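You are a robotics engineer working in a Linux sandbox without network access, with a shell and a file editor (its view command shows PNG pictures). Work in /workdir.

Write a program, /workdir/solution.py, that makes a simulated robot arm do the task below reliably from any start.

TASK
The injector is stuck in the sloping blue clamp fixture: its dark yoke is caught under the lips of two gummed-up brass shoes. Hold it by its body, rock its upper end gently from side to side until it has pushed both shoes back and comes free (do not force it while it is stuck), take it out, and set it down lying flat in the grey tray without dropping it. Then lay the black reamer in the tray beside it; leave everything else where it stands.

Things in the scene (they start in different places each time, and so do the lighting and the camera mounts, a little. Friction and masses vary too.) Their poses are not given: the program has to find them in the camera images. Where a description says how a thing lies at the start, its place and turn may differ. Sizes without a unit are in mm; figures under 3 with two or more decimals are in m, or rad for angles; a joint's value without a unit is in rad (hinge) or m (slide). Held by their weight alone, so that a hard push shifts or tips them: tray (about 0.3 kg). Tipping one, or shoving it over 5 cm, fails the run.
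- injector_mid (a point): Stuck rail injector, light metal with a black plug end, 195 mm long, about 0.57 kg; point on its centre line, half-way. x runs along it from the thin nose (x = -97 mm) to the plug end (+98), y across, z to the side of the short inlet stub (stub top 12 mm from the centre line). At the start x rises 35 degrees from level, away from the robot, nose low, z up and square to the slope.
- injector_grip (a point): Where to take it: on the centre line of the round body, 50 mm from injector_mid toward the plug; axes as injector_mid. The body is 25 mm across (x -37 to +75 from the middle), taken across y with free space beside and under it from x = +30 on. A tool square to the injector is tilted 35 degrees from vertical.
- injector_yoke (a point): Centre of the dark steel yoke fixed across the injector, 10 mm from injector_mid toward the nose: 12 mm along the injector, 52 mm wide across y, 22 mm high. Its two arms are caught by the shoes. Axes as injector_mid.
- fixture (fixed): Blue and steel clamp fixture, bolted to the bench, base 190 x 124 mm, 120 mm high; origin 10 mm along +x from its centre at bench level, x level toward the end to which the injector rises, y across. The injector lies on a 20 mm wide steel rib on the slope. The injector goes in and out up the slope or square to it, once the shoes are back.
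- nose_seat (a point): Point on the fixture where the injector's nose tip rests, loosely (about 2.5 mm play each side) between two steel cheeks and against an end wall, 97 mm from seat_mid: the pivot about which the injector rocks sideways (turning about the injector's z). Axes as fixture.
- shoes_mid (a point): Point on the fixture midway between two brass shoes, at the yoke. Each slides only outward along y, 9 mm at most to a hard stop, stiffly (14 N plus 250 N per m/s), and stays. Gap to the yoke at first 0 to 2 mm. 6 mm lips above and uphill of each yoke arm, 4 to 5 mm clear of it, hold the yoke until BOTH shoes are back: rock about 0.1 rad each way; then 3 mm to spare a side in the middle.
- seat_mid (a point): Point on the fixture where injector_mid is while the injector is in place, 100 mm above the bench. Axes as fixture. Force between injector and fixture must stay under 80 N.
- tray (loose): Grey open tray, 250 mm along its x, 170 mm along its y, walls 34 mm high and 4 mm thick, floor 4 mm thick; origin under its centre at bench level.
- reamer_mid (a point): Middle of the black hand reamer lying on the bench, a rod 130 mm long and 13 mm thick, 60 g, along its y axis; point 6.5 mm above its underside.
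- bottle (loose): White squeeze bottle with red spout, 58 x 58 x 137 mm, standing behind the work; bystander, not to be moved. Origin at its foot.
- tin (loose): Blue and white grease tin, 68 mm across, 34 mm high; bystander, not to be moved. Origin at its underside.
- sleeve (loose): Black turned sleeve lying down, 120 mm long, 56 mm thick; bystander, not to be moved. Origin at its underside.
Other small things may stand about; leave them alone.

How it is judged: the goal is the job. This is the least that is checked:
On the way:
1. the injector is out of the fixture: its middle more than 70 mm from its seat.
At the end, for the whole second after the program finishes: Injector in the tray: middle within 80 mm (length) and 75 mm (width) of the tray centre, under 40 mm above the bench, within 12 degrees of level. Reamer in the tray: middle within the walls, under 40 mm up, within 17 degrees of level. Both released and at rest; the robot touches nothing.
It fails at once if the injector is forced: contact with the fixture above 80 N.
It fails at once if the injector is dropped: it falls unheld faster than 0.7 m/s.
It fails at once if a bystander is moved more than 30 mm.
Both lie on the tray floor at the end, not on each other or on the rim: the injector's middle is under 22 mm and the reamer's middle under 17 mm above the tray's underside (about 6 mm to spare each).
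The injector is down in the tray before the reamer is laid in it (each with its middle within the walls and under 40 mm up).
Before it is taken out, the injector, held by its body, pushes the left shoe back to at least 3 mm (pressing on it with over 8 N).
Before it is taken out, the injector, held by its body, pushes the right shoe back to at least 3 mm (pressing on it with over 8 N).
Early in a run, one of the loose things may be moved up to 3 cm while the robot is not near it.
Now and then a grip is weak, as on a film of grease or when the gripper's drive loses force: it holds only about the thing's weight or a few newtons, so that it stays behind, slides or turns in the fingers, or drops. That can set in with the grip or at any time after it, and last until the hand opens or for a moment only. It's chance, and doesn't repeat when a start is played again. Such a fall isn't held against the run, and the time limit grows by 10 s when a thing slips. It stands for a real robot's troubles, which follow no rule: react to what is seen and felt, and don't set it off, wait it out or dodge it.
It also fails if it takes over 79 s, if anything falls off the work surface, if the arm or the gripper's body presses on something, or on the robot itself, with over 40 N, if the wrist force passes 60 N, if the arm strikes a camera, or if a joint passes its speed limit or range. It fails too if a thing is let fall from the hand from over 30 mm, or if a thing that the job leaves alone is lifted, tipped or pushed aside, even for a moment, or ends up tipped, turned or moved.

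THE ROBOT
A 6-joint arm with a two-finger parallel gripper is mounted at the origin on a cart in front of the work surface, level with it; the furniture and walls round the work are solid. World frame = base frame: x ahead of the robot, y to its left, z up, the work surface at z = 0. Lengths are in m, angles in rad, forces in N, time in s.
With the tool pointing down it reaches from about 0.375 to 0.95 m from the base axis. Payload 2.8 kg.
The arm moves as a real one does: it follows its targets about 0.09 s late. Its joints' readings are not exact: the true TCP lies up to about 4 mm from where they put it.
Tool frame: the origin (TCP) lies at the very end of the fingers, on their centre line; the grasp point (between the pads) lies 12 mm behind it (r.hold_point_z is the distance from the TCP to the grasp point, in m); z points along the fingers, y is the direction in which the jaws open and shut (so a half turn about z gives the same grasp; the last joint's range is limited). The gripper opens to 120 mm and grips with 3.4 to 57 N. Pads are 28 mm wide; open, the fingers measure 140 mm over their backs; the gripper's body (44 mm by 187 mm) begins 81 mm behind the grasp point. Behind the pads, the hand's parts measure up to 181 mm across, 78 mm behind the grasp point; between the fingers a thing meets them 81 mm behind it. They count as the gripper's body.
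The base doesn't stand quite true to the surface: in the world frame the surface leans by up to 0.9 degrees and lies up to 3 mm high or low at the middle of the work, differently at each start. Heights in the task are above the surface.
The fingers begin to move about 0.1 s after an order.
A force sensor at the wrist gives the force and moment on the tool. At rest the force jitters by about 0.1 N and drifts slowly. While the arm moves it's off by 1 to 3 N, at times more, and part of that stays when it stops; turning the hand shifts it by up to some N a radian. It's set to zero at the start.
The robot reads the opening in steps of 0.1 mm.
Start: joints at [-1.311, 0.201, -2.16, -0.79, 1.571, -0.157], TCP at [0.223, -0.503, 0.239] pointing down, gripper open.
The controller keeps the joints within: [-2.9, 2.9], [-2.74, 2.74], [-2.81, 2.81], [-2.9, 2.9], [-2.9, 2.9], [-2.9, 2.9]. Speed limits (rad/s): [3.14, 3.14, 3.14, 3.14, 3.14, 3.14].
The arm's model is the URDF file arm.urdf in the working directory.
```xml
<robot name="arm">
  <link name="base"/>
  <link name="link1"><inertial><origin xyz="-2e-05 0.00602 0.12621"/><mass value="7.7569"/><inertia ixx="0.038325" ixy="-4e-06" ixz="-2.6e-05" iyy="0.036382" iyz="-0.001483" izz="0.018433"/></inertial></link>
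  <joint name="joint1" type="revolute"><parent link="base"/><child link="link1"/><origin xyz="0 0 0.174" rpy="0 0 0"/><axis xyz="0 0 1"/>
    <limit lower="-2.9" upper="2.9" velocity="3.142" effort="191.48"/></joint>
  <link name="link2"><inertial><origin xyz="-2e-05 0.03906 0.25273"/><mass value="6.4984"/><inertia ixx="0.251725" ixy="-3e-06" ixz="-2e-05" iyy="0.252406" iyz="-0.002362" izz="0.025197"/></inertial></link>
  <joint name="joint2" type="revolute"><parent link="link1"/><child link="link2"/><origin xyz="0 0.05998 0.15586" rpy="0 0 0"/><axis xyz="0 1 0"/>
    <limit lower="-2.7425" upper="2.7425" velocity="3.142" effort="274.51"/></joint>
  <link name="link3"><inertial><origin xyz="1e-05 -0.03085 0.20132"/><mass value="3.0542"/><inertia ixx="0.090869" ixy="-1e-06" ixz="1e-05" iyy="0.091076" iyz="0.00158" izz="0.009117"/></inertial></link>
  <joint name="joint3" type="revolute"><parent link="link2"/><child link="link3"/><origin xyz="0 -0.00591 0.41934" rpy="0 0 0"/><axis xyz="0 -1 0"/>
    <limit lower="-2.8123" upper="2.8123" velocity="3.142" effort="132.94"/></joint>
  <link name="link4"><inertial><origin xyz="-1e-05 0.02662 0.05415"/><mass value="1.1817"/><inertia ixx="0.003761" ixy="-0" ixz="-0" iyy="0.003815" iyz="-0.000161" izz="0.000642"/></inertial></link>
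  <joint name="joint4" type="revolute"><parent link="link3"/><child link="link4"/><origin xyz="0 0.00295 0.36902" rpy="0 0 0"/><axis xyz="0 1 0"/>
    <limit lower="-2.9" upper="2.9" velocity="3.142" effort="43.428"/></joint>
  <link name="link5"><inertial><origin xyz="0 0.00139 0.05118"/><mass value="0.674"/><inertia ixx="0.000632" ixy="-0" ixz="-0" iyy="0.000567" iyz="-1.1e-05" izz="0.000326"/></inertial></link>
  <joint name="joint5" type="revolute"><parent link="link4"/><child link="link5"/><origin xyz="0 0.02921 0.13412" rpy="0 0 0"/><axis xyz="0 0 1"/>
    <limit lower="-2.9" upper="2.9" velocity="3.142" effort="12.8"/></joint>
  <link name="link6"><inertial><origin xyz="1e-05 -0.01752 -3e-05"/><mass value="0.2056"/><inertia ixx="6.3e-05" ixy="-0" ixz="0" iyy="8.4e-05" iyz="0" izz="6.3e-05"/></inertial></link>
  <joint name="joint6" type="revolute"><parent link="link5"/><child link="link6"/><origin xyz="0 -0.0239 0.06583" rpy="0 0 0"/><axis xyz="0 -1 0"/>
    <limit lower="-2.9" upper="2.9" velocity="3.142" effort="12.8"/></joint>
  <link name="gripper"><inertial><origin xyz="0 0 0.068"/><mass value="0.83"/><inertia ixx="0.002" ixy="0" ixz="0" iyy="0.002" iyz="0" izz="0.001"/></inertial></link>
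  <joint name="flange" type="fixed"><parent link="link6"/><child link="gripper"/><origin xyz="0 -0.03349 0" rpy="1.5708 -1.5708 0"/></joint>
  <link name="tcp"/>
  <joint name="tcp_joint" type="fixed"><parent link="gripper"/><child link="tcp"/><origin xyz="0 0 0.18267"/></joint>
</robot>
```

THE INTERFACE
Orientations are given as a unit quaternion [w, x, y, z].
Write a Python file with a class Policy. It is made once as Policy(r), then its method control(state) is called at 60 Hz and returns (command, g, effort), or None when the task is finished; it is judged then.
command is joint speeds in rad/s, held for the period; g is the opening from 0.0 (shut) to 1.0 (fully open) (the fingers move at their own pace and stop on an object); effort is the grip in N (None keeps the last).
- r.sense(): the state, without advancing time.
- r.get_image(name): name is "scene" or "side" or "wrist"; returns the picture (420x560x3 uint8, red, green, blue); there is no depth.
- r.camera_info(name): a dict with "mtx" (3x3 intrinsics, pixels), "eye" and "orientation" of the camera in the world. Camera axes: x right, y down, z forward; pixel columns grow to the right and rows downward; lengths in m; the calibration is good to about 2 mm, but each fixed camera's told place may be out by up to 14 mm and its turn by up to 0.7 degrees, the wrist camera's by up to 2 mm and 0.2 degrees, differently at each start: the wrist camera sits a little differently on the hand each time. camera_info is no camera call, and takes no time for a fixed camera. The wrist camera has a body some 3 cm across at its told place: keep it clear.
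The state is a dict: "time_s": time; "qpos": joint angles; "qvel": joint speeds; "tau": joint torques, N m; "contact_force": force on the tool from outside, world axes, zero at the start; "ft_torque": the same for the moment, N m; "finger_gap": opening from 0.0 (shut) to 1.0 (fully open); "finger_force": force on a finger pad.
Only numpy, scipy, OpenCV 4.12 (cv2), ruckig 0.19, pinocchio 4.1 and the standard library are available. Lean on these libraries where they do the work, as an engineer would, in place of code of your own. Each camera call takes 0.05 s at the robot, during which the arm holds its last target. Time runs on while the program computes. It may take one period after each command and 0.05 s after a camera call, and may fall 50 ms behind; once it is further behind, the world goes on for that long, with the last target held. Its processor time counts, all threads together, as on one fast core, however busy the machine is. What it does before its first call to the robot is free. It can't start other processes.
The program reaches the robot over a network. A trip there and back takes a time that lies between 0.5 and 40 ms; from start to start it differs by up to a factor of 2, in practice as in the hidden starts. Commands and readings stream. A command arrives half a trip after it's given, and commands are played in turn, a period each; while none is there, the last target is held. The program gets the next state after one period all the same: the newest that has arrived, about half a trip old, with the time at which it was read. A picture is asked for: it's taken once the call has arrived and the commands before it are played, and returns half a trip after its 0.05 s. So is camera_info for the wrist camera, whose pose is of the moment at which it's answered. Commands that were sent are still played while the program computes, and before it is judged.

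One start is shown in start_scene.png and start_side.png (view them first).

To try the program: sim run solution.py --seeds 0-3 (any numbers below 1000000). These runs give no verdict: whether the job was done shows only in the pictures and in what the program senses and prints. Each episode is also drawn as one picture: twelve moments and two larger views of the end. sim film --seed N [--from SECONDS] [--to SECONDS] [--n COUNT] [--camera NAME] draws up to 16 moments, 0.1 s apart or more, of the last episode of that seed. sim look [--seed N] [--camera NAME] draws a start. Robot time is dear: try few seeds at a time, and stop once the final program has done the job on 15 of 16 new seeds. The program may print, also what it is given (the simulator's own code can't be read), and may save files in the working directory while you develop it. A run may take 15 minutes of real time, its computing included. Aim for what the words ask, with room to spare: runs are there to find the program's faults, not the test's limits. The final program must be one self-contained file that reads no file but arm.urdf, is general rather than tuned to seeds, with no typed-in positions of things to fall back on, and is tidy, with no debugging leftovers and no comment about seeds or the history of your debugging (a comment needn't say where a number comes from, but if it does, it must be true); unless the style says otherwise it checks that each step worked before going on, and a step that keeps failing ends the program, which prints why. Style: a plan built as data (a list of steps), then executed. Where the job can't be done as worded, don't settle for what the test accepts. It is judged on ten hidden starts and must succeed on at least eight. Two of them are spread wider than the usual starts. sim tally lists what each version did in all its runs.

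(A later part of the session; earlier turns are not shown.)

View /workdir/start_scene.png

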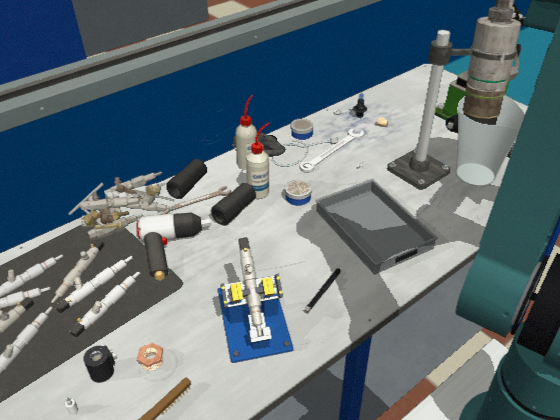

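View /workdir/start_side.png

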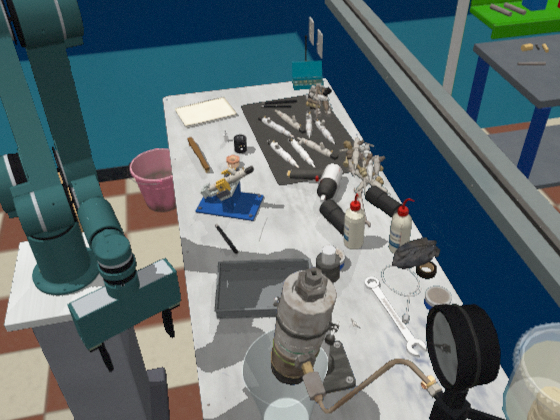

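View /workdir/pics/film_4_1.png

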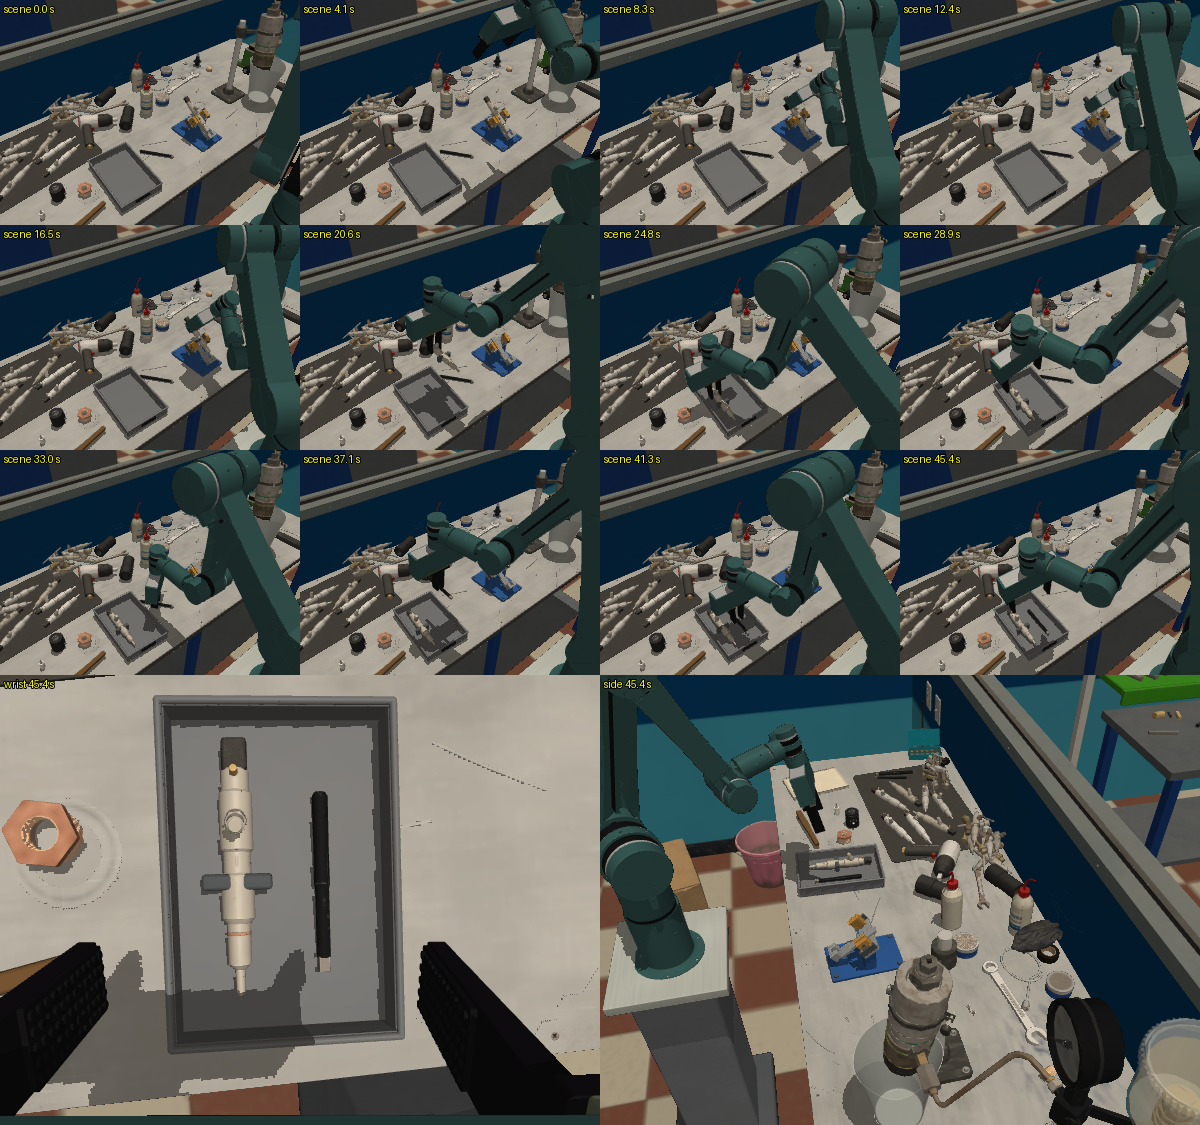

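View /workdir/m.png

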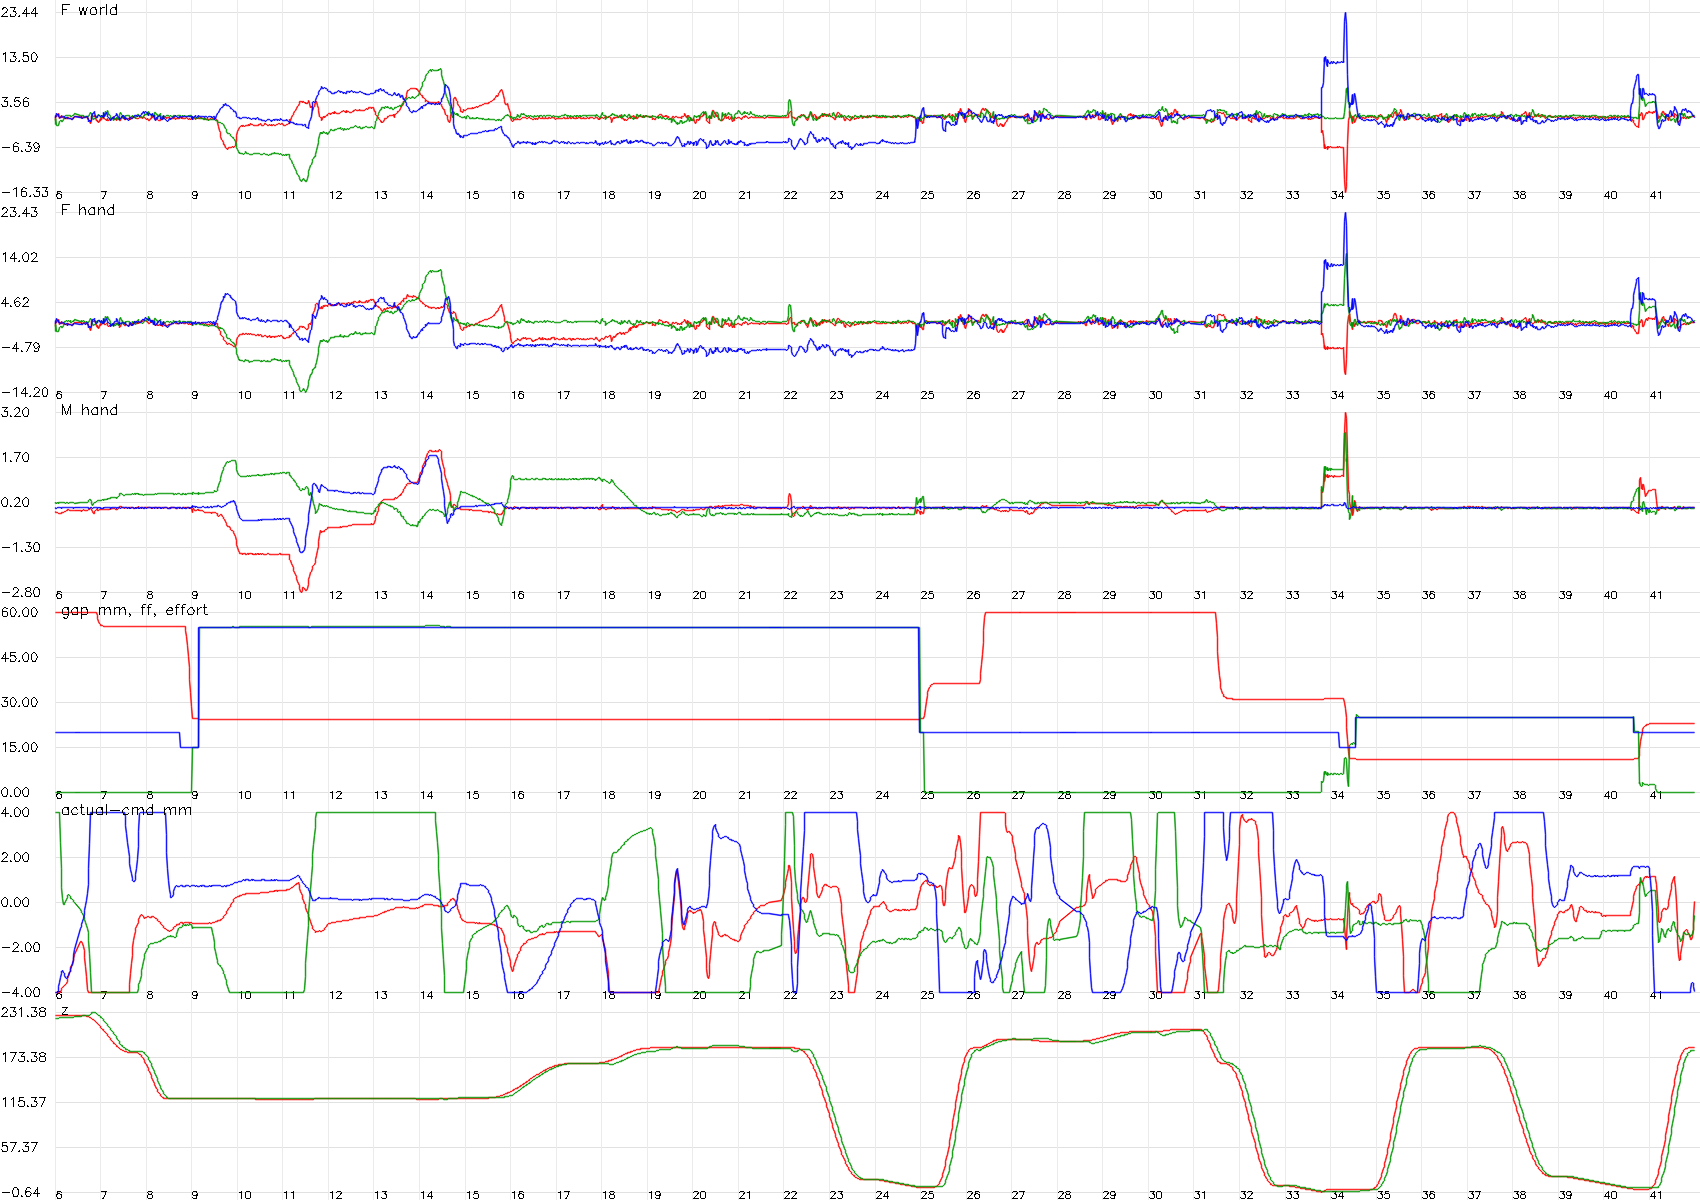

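```bash
cd /workdir; cat > dev/h.py <<'E'
import sys,pickle,numpy as np,cv2
sys.path.insert(0,'.')
from solution import *
np.set_printoptions(precision=2,suppress=True,linewidth=190)
D=pickle.load(open(sys.argv[1],'rb'));L=D['log'];fx=D['fixture']
seat=pose_of(to_world(fx,SEAT),fx[3],SLOPE);R=rotation(seat);pv=to_world(seat,(NOSE_X,0,0))
mk=D['marks'];i=[n for t,n in mk].index('rock');t0,t1=mk[i][0],mk[i+2][0]
z=L[np.searchsorted(L[:,0],t0-1.3)]
for r in L[(L[:,0]>t0-.3)&(L[:,0]<t1)][::9]:
    F=(r[13:16]-z[13:16]);M=r[16:19]-z[16:19]
    a=lambda p:Rotation.from_matrix(R.T@rotation(p)).as_rotvec()[2]
    ref=to_world(r[7:13],(0,0,.18267))
    Mp=(M+np.cross(ref-pv,F))@R
    print('%.2f cmd %.3f act %.3f'%(r[0],a(r[1:7]),a(r[7:13])),'pos',to_local(seat,r[7:10])*1e3,'yoke y %.1f nose %.1f'%tuple(to_local(seat,to_world(r[7:13],[(-.06,0,.0105),(-.147,0,.0105)]))[:,1]*1e3),'F',F@R,'Mp',Mp,'shoe %.1f'%(Mp[2]/.087),r[19]*1e3)
if len(sys.argv)>2:
  for a,b in((24.6,25.3),(33.5,34.5),(40.3,41.1)):
    print()
    for r in L[(L[:,0]>a)&(L[:,0]<b)][::3]: print(r[0].round(2),r[[3,9]]*1e3,r[13:16],r[19]*1e3,r[20])
  for t in (8.6,17.7,21.3,26.9,27.9,37.2):
    r=L[np.searchsorted(L[:,0],t)];Rr=rotation(r[7:13]);print(t,r[10:13],r[13:16]@Rr,(r[16:19]@Rr*1000))
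E
python3 dev/h.py data/r_217303_14.pkl 1
cat > dev/i.py <<'E'
import sys,pickle,numpy as np,cv2
sys.path.insert(0,'.')
from solution import *
D=pickle.load(open(sys.argv[1],'rb'));W=[View(*a) for a in D['shots']];tr=D['tray'];O=[]
for v in (W[0],W[4],W[5],W[-1]):
    s=.00033;R=rotation(tr)
    A=np.vstack([np.c_[-R[:,1]*s,-R[:,0]*s,np.r_[tr[:2],0.034]+R[:,0]*.15+R[:,1]*.11],[0,0,1]])
    o=cv2.convertScaleAbs(cv2.warpPerspective(v.rgb,v.matrix@A,(667,909),flags=cv2.WARP_INVERSE_MAP|cv2.INTER_CUBIC),alpha=2.0)
    cv2.rectangle(o,(76,76),(591,833),(255,0,0)); O.append(o); print(to_local(tr,v.eye))
cv2.imwrite('m.png',np.hstack(O)[...,::-1])
E
python3 dev/i.py data/r_217303_14.pkl
```

View /workdir/m.png

```text
9.16 cmd -0.000 act -0.002 pos [49.58 -1.06 -9.35] yoke y -0.9 nose -0.8 F [-0.5  -0.28  0.47] Mp [-0.01 -0.15 -0.02] shoe -0.3 24.559626915389742
9.31 cmd -0.000 act -0.002 pos [49.58 -1.09 -9.35] yoke y -1.0 nose -0.8 F [-0.71 -0.53  0.42] Mp [-0.06 -0.14 -0.06] shoe -0.7 24.303797468354425
9.46 cmd 0.001 act -0.002 pos [49.6  -1.08 -9.34] yoke y -0.9 nose -0.8 F [-0.88 -0.65  0.27] Mp [-0.05 -0.12 -0.07] shoe -0.8 24.303797468354425
9.61 cmd 0.015 act 0.001 pos [49.6  -0.58 -9.36] yoke y -0.6 nose -0.8 F [-2.13 -1.1   2.96] Mp [-0.08 -0.41 -0.1 ] shoe -1.2 24.303797468354425
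9.76 cmd 0.029 act 0.016 pos [49.78  0.72 -9.41] yoke y -0.2 nose -1.6 F [-4.68 -2.57  6.35] Mp [-0.08 -0.7  -0.25] shoe -2.9 24.303797468354425
9.91 cmd 0.042 act 0.030 pos [50.17  1.51 -9.38] yoke y -0.2 nose -2.9 F [-5.28 -4.29  5.26] Mp [-0.07 -0.6  -0.42] shoe -4.8 24.303797468354425
10.06 cmd 0.055 act 0.039 pos [50.24  1.92 -9.35] yoke y -0.3 nose -3.7 F [-2.73 -7.87  1.43] Mp [-0.18 -0.13 -1.5 ] shoe -17.2 24.303797468354425
10.21 cmd 0.069 act 0.052 pos [50.22  3.64 -9.33] yoke y 0.6 nose -3.9 F [-2.32 -8.05  1.36] Mp [-0.19 -0.09 -1.6 ] shoe -18.4 24.303797468354425
10.36 cmd 0.082 act 0.065 pos [50.08  5.57 -9.34] yoke y 1.8 nose -3.9 F [-2.44 -8.09  1.17] Mp [-0.2  -0.08 -1.59] shoe -18.3 24.303797468354425
10.51 cmd 0.096 act 0.079 pos [49.92  7.51 -9.36] yoke y 2.9 nose -4.0 F [-2.25 -8.22  0.8 ] Mp [-0.18 -0.01 -1.59] shoe -18.2 24.303797468354425
10.66 cmd 0.109 act 0.093 pos [49.74  9.46 -9.39] yoke y 4.0 nose -4.0 F [-2.65 -8.16  1.06] Mp [-0.2  -0.1  -1.57] shoe -18.1 24.303797468354425
10.81 cmd 0.123 act 0.106 pos [49.57 11.4  -9.39] yoke y 5.2 nose -4.0 F [-2.74 -8.06  0.82] Mp [-0.24 -0.1  -1.53] shoe -17.6 24.303797468354425
10.96 cmd 0.136 act 0.120 pos [49.3  13.33 -9.43] yoke y 6.3 nose -4.1 F [-2.31 -8.02  0.98] Mp [-0.28 -0.02 -1.51] shoe -17.4 24.303797468354425
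11.11 cmd 0.150 act 0.133 pos [49.05 15.27 -9.44] yoke y 7.4 nose -4.1 F [-2.49 -8.18  0.64] Mp [-0.25 -0.02 -1.5 ] shoe -17.3 24.303797468354425
11.26 cmd 0.163 act 0.143 pos [48.91 16.03 -9.43] yoke y 7.7 nose -4.7 F [ -0.71 -11.36  -1.37] Mp [-0.33  0.19 -2.53] shoe -29.1 24.303797468354425
11.41 cmd 0.154 act 0.149 pos [48.85 16.3  -9.35] yoke y 7.6 nose -5.4 F [  0.79 -14.46  -2.66] Mp [-0.4   0.2  -3.61] shoe -41.5 24.303797468354425
11.56 cmd 0.117 act 0.141 pos [48.84 16.13 -9.31] yoke y 7.9 nose -4.4 F [  0.4  -13.07  -3.54] Mp [-0.42  0.38 -2.37] shoe -27.2 24.303797468354425
11.71 cmd 0.079 act 0.117 pos [48.66 15.03 -9.41] yoke y 8.2 nose -2.0 F [ 3.89 -8.96  1.27] Mp [-0.23 -0.26 -0.58] shoe -6.7 24.303797468354425
11.86 cmd 0.042 act 0.080 pos [49.17 12.38 -9.39] yoke y 7.6 nose 0.7 F [ 2.7  -3.54  6.09] Mp [-0.13 -0.8   0.18] shoe 2.1 24.303797468354425
12.01 cmd 0.020 act 0.044 pos [49.47  7.59 -9.36] yoke y 4.9 nose 1.1 F [ 3.38 -3.7   4.47] Mp [ 0.03 -0.51  0.  ] shoe 0.0 24.303797468354425
12.16 cmd 0.007 act 0.028 pos [49.54  5.39 -9.35] yoke y 3.7 nose 1.3 F [ 3.35 -2.88  4.07] Mp [-0.13 -0.53  0.13] shoe 1.5 24.303797468354425
12.31 cmd -0.007 act 0.014 pos [49.59  3.56 -9.35] yoke y 2.7 nose 1.5 F [ 3.52 -2.76  4.  ] Mp [-0.13 -0.5   0.11] shoe 1.3 24.303797468354425
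12.46 cmd -0.020 act 0.000 pos [49.6   1.72 -9.35] yoke y 1.7 nose 1.7 F [ 3.56 -2.57  4.13] Mp [-0.13 -0.54  0.12] shoe 1.3 24.303797468354425
12.61 cmd -0.034 act -0.013 pos [49.58 -0.15 -9.33] yoke y 0.7 nose 1.8 F [ 3.73 -2.25  3.77] Mp [-0.18 -0.46  0.16] shoe 1.9 24.303797468354425
12.76 cmd -0.047 act -0.027 pos [49.54 -2.09 -9.33] yoke y -0.5 nose 1.9 F [ 3.73 -2.42  3.93] Mp [-0.14 -0.53  0.15] shoe 1.8 24.303797468354425
12.91 cmd -0.061 act -0.041 pos [49.5  -4.06 -9.32] yoke y -1.6 nose 1.9 F [ 4.06 -2.44  3.06] Mp [-0.15 -0.36  0.13] shoe 1.5 24.303797468354425
13.06 cmd -0.074 act -0.052 pos [49.44 -5.41 -9.32] yoke y -2.3 nose 2.2 F [ 3.06 -0.78  4.71] Mp [-0.14 -0.6   0.63] shoe 7.2 24.303797468354425
13.21 cmd -0.088 act -0.060 pos [49.46 -5.85 -9.3 ] yoke y -2.3 nose 3.0 F [2.46 1.98 5.59] Mp [-0.1  -0.7   1.64] shoe 18.9 24.303797468354425
13.36 cmd -0.101 act -0.073 pos [49.35 -7.62 -9.3 ] yoke y -3.3 nose 3.1 F [2.84 1.8  4.05] Mp [-0.07 -0.51  1.64] shoe 18.8 24.303797468354425
13.51 cmd -0.115 act -0.089 pos [49.21 -9.87 -9.32] yoke y -4.6 nose 3.1 F [3.36 2.09 3.52] Mp [-0.08 -0.48  1.66] shoe 19.1 24.303797468354425
13.66 cmd -0.128 act -0.109 pos [ 48.93 -12.87  -9.33] yoke y -6.4 nose 3.1 F [4.89 2.99 1.43] Mp [ 0.02 -0.24  1.73] shoe 19.9 24.303797468354425
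13.81 cmd -0.142 act -0.129 pos [ 48.56 -16.14  -9.25] yoke y -8.5 nose 2.7 F [ 5.6   3.69 -2.54] Mp [0.14 0.21 1.49] shoe 17.2 24.303797468354425
13.96 cmd -0.155 act -0.144 pos [ 48.29 -18.22  -9.22] yoke y -9.7 nose 2.7 F [ 5.55  4.27 -2.34] Mp [0.06 0.12 1.5 ] shoe 17.2 24.303797468354425
14.11 cmd -0.169 act -0.152 pos [ 48.27 -18.64  -9.2 ] yoke y -9.7 nose 3.5 F [ 4.68  7.75 -0.46] Mp [ 0.1  -0.06  2.61] shoe 30.0 24.303797468354425
14.26 cmd -0.166 act -0.158 pos [ 48.24 -18.79  -9.2 ] yoke y -9.5 nose 4.2 F [4.28 9.89 0.4 ] Mp [ 0.13 -0.16  3.27] shoe 37.6 24.303797468354425
14.41 cmd -0.143 act -0.156 pos [ 48.25 -18.8   -9.2 ] yoke y -9.6 nose 3.9 F [ 4.25 10.16  0.41] Mp [ 0.06 -0.18  3.16] shoe 36.4 24.303797468354425
14.56 cmd -0.099 act -0.141 pos [ 48.25 -18.45  -9.4 ] yoke y -10.1 nose 2.1 F [4.42 6.03 4.01] Mp [-0.03 -0.7   1.03] shoe 11.9 24.303797468354425
14.71 cmd -0.050 act -0.098 pos [ 48.92 -16.02  -9.39] yoke y -10.1 nose -1.6 F [1.82 0.5  1.49] Mp [-0.05 -0.36 -0.08] shoe -0.9 24.303797468354425
14.86 cmd -0.013 act -0.046 pos [49.45 -8.77 -8.54] yoke y -6.0 nose -2.0 F [-0.45  0.09 -4.42] Mp [ 0.02  0.38 -0.01] shoe -0.1 24.303797468354425
15.01 cmd -0.000 act -0.013 pos [49.6  -3.28 -8.05] yoke y -2.4 nose -1.3 F [-1.47 -0.51 -4.01] Mp [ 0.05  0.39 -0.04] shoe -0.5 24.303797468354425
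15.16 cmd 0.000 act -0.004 pos [49.6  -1.45 -8.16] yoke y -1.2 nose -0.9 F [-0.94 -0.37 -3.96] Mp [-0.01  0.36 -0.01] shoe -0.1 24.303797468354425
15.31 cmd 0.000 act -0.002 pos [49.6  -1.14 -8.15] yoke y -1.0 nose -0.8 F [-0.43 -0.45 -4.12] Mp [-0.02  0.38 -0.  ] shoe -0.0 24.303797468354425
15.46 cmd 0.000 act -0.002 pos [49.59 -0.99 -8.16] yoke y -0.9 nose -0.7 F [ 0.21 -0.72 -4.06] Mp [ 0.01  0.34 -0.02] shoe -0.2 24.303797468354425
15.61 cmd 0.000 act -0.001 pos [49.59 -0.81 -8.09] yoke y -0.7 nose -0.6 F [ 0.87 -0.82 -4.39] Mp [-0.02  0.33 -0.01] shoe -0.1 24.303797468354425
15.76 cmd 0.000 act -0.001 pos [49.58 -0.41 -7.89] yoke y -0.3 nose -0.2 F [ 2.77 -0.99 -4.81] Mp [-0.04  0.25  0.01] shoe 0.1 24.303797468354425
15.91 cmd 0.000 act -0.002 pos [49.62 -0.01 -6.42] yoke y 0.1 nose 0.3 F [-0.51  0.17 -4.77] Mp [-0.06  0.29  0.06] shoe 0.7 24.303797468354425
16.06 cmd 0.000 act -0.004 pos [50.19 -0.45 -3.75] yoke y -0.2 nose 0.2 F [-4.9  -0.48 -4.85] Mp [ 0.06  0.44 -0.08] shoe -0.9 24.303797468354425
16.21 cmd 0.000 act -0.003 pos [54.63 -0.91  1.09] yoke y -0.7 nose -0.5 F [-4.26 -0.   -4.38] Mp [-0.01  0.4  -0.01] shoe -0.1 24.303797468354425
16.36 cmd 0.000 act -0.002 pos [58.56 -1.11  6.03] yoke y -1.0 nose -0.8 F [-4.02  0.18 -4.36] Mp [-0.05  0.42  0.02] shoe 0.2 24.303797468354425
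16.51 cmd 0.000 act -0.002 pos [62.22 -1.18 11.02] yoke y -1.0 nose -0.9 F [-4.31 -0.1  -4.42] Mp [ 0.03  0.37 -0.03] shoe -0.3 24.303797468354425
16.66 cmd 0.000 act -0.002 pos [65.82 -0.93 15.84] yoke y -0.8 nose -0.7 F [-3.94  0.17 -4.22] Mp [-0.    0.39  0.03] shoe 0.3 24.303797468354425
16.81 cmd 0.000 act -0.002 pos [68.94 -0.81 20.17] yoke y -0.7 nose -0.6 F [-3.93  0.36 -4.28] Mp [-0.06  0.42  0.05] shoe 0.6 24.303797468354425
16.96 cmd 0.000 act -0.002 pos [71.45 -0.79 23.72] yoke y -0.7 nose -0.5 F [-3.55  0.08 -4.11] Mp [-0.01  0.45 -0.  ] shoe -0.0 24.303797468354425
17.11 cmd 0.000 act -0.002 pos [73.26 -0.75 26.27] yoke y -0.6 nose -0.5 F [-3.83  0.16 -4.22] Mp [-0.02  0.44  0.02] shoe 0.2 24.303797468354425
17.26 cmd 0.000 act -0.002 pos [74.33 -0.75 27.78] yoke y -0.6 nose -0.5 F [-4.03  0.05 -4.28] Mp [0.   0.38 0.01] shoe 0.2 24.303797468354425
17.41 cmd 0.000 act -0.002 pos [74.75 -0.73 28.37] yoke y -0.6 nose -0.5 F [-4.02  0.16 -4.45] Mp [-0.02  0.42  0.01] shoe 0.1 24.303797468354425
17.56 cmd 0.000 act -0.002 pos [74.79 -0.75 28.43] yoke y -0.6 nose -0.5 F [-3.95  0.15 -4.4 ] Mp [-0.03  0.42  0.03] shoe 0.3 24.303797468354425
17.71 cmd 0.000 act -0.002 pos [74.77 -0.73 28.42] yoke y -0.6 nose -0.5 F [-3.92  0.18 -4.45] Mp [-0.04  0.45  0.04] shoe 0.4 24.303797468354425

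24.61 [8.99 9.94] [ 0.45  0.46 -5.37] 24.303797468354425 54.98987138271332
24.66 [8.44 9.39] [ 0.28  0.57 -5.63] 24.303797468354425 54.989781975746155
24.71 [7.89 8.85] [ 0.24  0.66 -5.55] 24.303797468354425 54.98974800109863
24.76 [7.34 8.29] [ 0.49  0.64 -5.59] 24.303797468354425 54.98998939990997
24.81 [6.79 7.77] [ 0.49  0.54 -5.37] 24.303797468354425 54.98978555202484
24.86 [6.24 7.21] [ 0.35  0.33 -5.21] 24.303797468354425 54.989744424819946
24.91 [5.78 6.79] [-1.6  -0.29 -0.39] 24.303797468354425 54.99014496803284
24.96 [5.52 6.81] [-0.07  0.22 -0.88] 24.303797468354425 54.99018967151642
25.01 [5.52 6.78] [-0.08  0.    0.23] 24.43171219187208 19.997828006744385
25.06 [5.52 6.75] [-1.06 -0.06  2.09] 24.43171219187208 19.99808371067047
25.11 [5.52 6.71] [0.62 0.69 0.35] 27.757495003331105 0.0
25.16 [5.52 6.51] [0.44 0.4  0.15] 33.25782811459027 0.0
25.21 [5.52 6.39] [0.41 0.52 0.33] 35.30446369087275 0.0
25.26 [5.52 6.36] [0.42 0.42 0.4 ] 35.94403730846103 0.0

33.51 [2.55 3.86] [0.01 0.55 0.35] 30.95536309127248 0.0
33.56 [2.   3.25] [-0.2   0.88  0.11] 30.95536309127248 0.0
33.61 [1.45 2.67] [-0.16  0.59  0.36] 30.95536309127248 0.0
33.66 [0.9  2.11] [0.13 0.82 0.31] 30.95536309127248 0.0
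33.71 [0.35 1.54] [0.2  0.95 0.19] 30.95536309127248 0.0
33.76 [-0.2  1. ] [ 0.1   0.64 -0.01] 30.95536309127248 0.0
33.81 [-0.64  0.52] [-3.1   0.44  6.84] 30.95536309127248 3.423211240733508
33.86 [0.35 0.51] [-6.72  0.11 13.33] 31.083277814790137 6.709119889419526
33.91 [1.98 0.51] [-6.54 -0.02 12.06] 31.083277814790137 5.819272593653295
33.96 [2.04 0.52] [-6.21 -0.05 12.31] 31.083277814790137 5.999955357983708
34.01 [2.04 0.53] [-6.35 -0.1  12.25] 31.083277814790137 6.012003266368993
34.06 [2.04 0.51] [-6.42  0.01 12.28] 31.083277814790137 5.950785069144331
34.11 [2.04 0.5 ] [-6.56  0.02 12.16] 31.083277814790137 6.010735660674982
34.16 [2.04 0.5 ] [-6.46 -0.12 12.36] 31.083277814790137 6.047905603190884
34.21 [2.04 0.52] [-6.45 -0.06 12.36] 31.083277814790137 6.007142941234633
34.26 [2.04 0.52] [-6.41 -0.08 12.26] 31.083277814790137 5.990856300923042
34.31 [2.04 0.43] [-13.56   1.21  21.37] 29.932045303131243 11.064971359180191
34.36 [2.04 0.35] [-14.06   5.61  20.63] 21.48967355096602 10.35573674220359
34.41 [2.04 0.51] [0.35 2.86 3.55] 11.00066622251832 15.332056428305805
34.46 [2.04 0.51] [ 0.42 -0.02  2.95] 11.00066622251832 16.005579298362136

40.31 [6.58 7.74] [ 0.3   0.47 -0.21] 10.872751499000666 24.98323917388916
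40.36 [6.03 7.2 ] [ 0.11  0.17 -0.28] 10.872751499000666 24.98344659805298
40.41 [5.48 6.65] [ 0.27  0.35 -0.08] 10.872751499000666 24.983317852020264
40.46 [4.93 6.11] [ 0.27  0.28 -0.2 ] 10.872751499000666 24.983521699905396
40.51 [4.38 5.56] [ 0.25  0.54 -0.4 ] 10.872751499000666 24.983241856098175
40.56 [3.83 5.  ] [ 0.25  0.19 -0.35] 10.872751499000666 24.983323216438293
40.61 [3.34 4.78] [-0.77  0.11  3.32] 10.872751499000666 24.98702198266983
40.66 [3.18 4.75] [-0.87 -0.04  6.  ] 10.872751499000666 25.01208769652294
40.71 [3.18 4.74] [-1.81  0.06  8.81] 11.00066622251832 20.14877896523103
40.76 [3.18 4.74] [-2.04  0.01  9.72] 11.00066622251832 20.223918916890398
40.81 [3.18 4.77] [0.53 6.49 5.35] 16.756828780812786 2.2810928290709853
40.86 [3.18 4.75] [-0.24  4.51  6.63] 20.722185209860093 3.1386671590735205
40.91 [3.18 4.73] [0.9  2.53 5.42] 22.129247168554297 2.426610101829283
40.96 [3.18 4.74] [0.95 3.17 5.21] 22.640906062624914 2.3634718463290483
41.01 [3.45 4.75] [1.25 3.52 5.45] 22.76882078614257 2.5432259612716734
41.06 [5.17 4.76] [1.3  3.58 5.15] 22.76882078614257 2.422212322417181
8.6 [ 0.05  0.61 -0.  ] [0.13 0.68 0.22] [  7.64 457.66   6.23]
17.7 [ 0.05  0.61 -0.  ] [-3.15  0.49 -4.53] [  1.63 975.07  13.31]
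21.3 [-0.05  0.    0.  ] [ 0.17  0.72 -5.52] [  26.65 -220.87    5.21]
26.9 [-0.03  0.21  0.1 ] [-0.16  0.02  0.32] [-109.96  217.66    3.45]
27.9 [-0.02  0.22 -0.09] [ 0.13  0.32 -0.11] [ 70.09 187.31  17.5 ]
37.2 [-0.02  0.    0.  ] [ 0.42  0.64 -0.42] [51.86 29.15 20.46]
[-0.02855569 -0.25288768  0.64036348]
[0.13166027 0.03879158 0.34415081]
[ 0.0086523  -0.01301656  0.36616883]
[2.27339377e-04 2.10009445e-02 3.64111307e-01]
```

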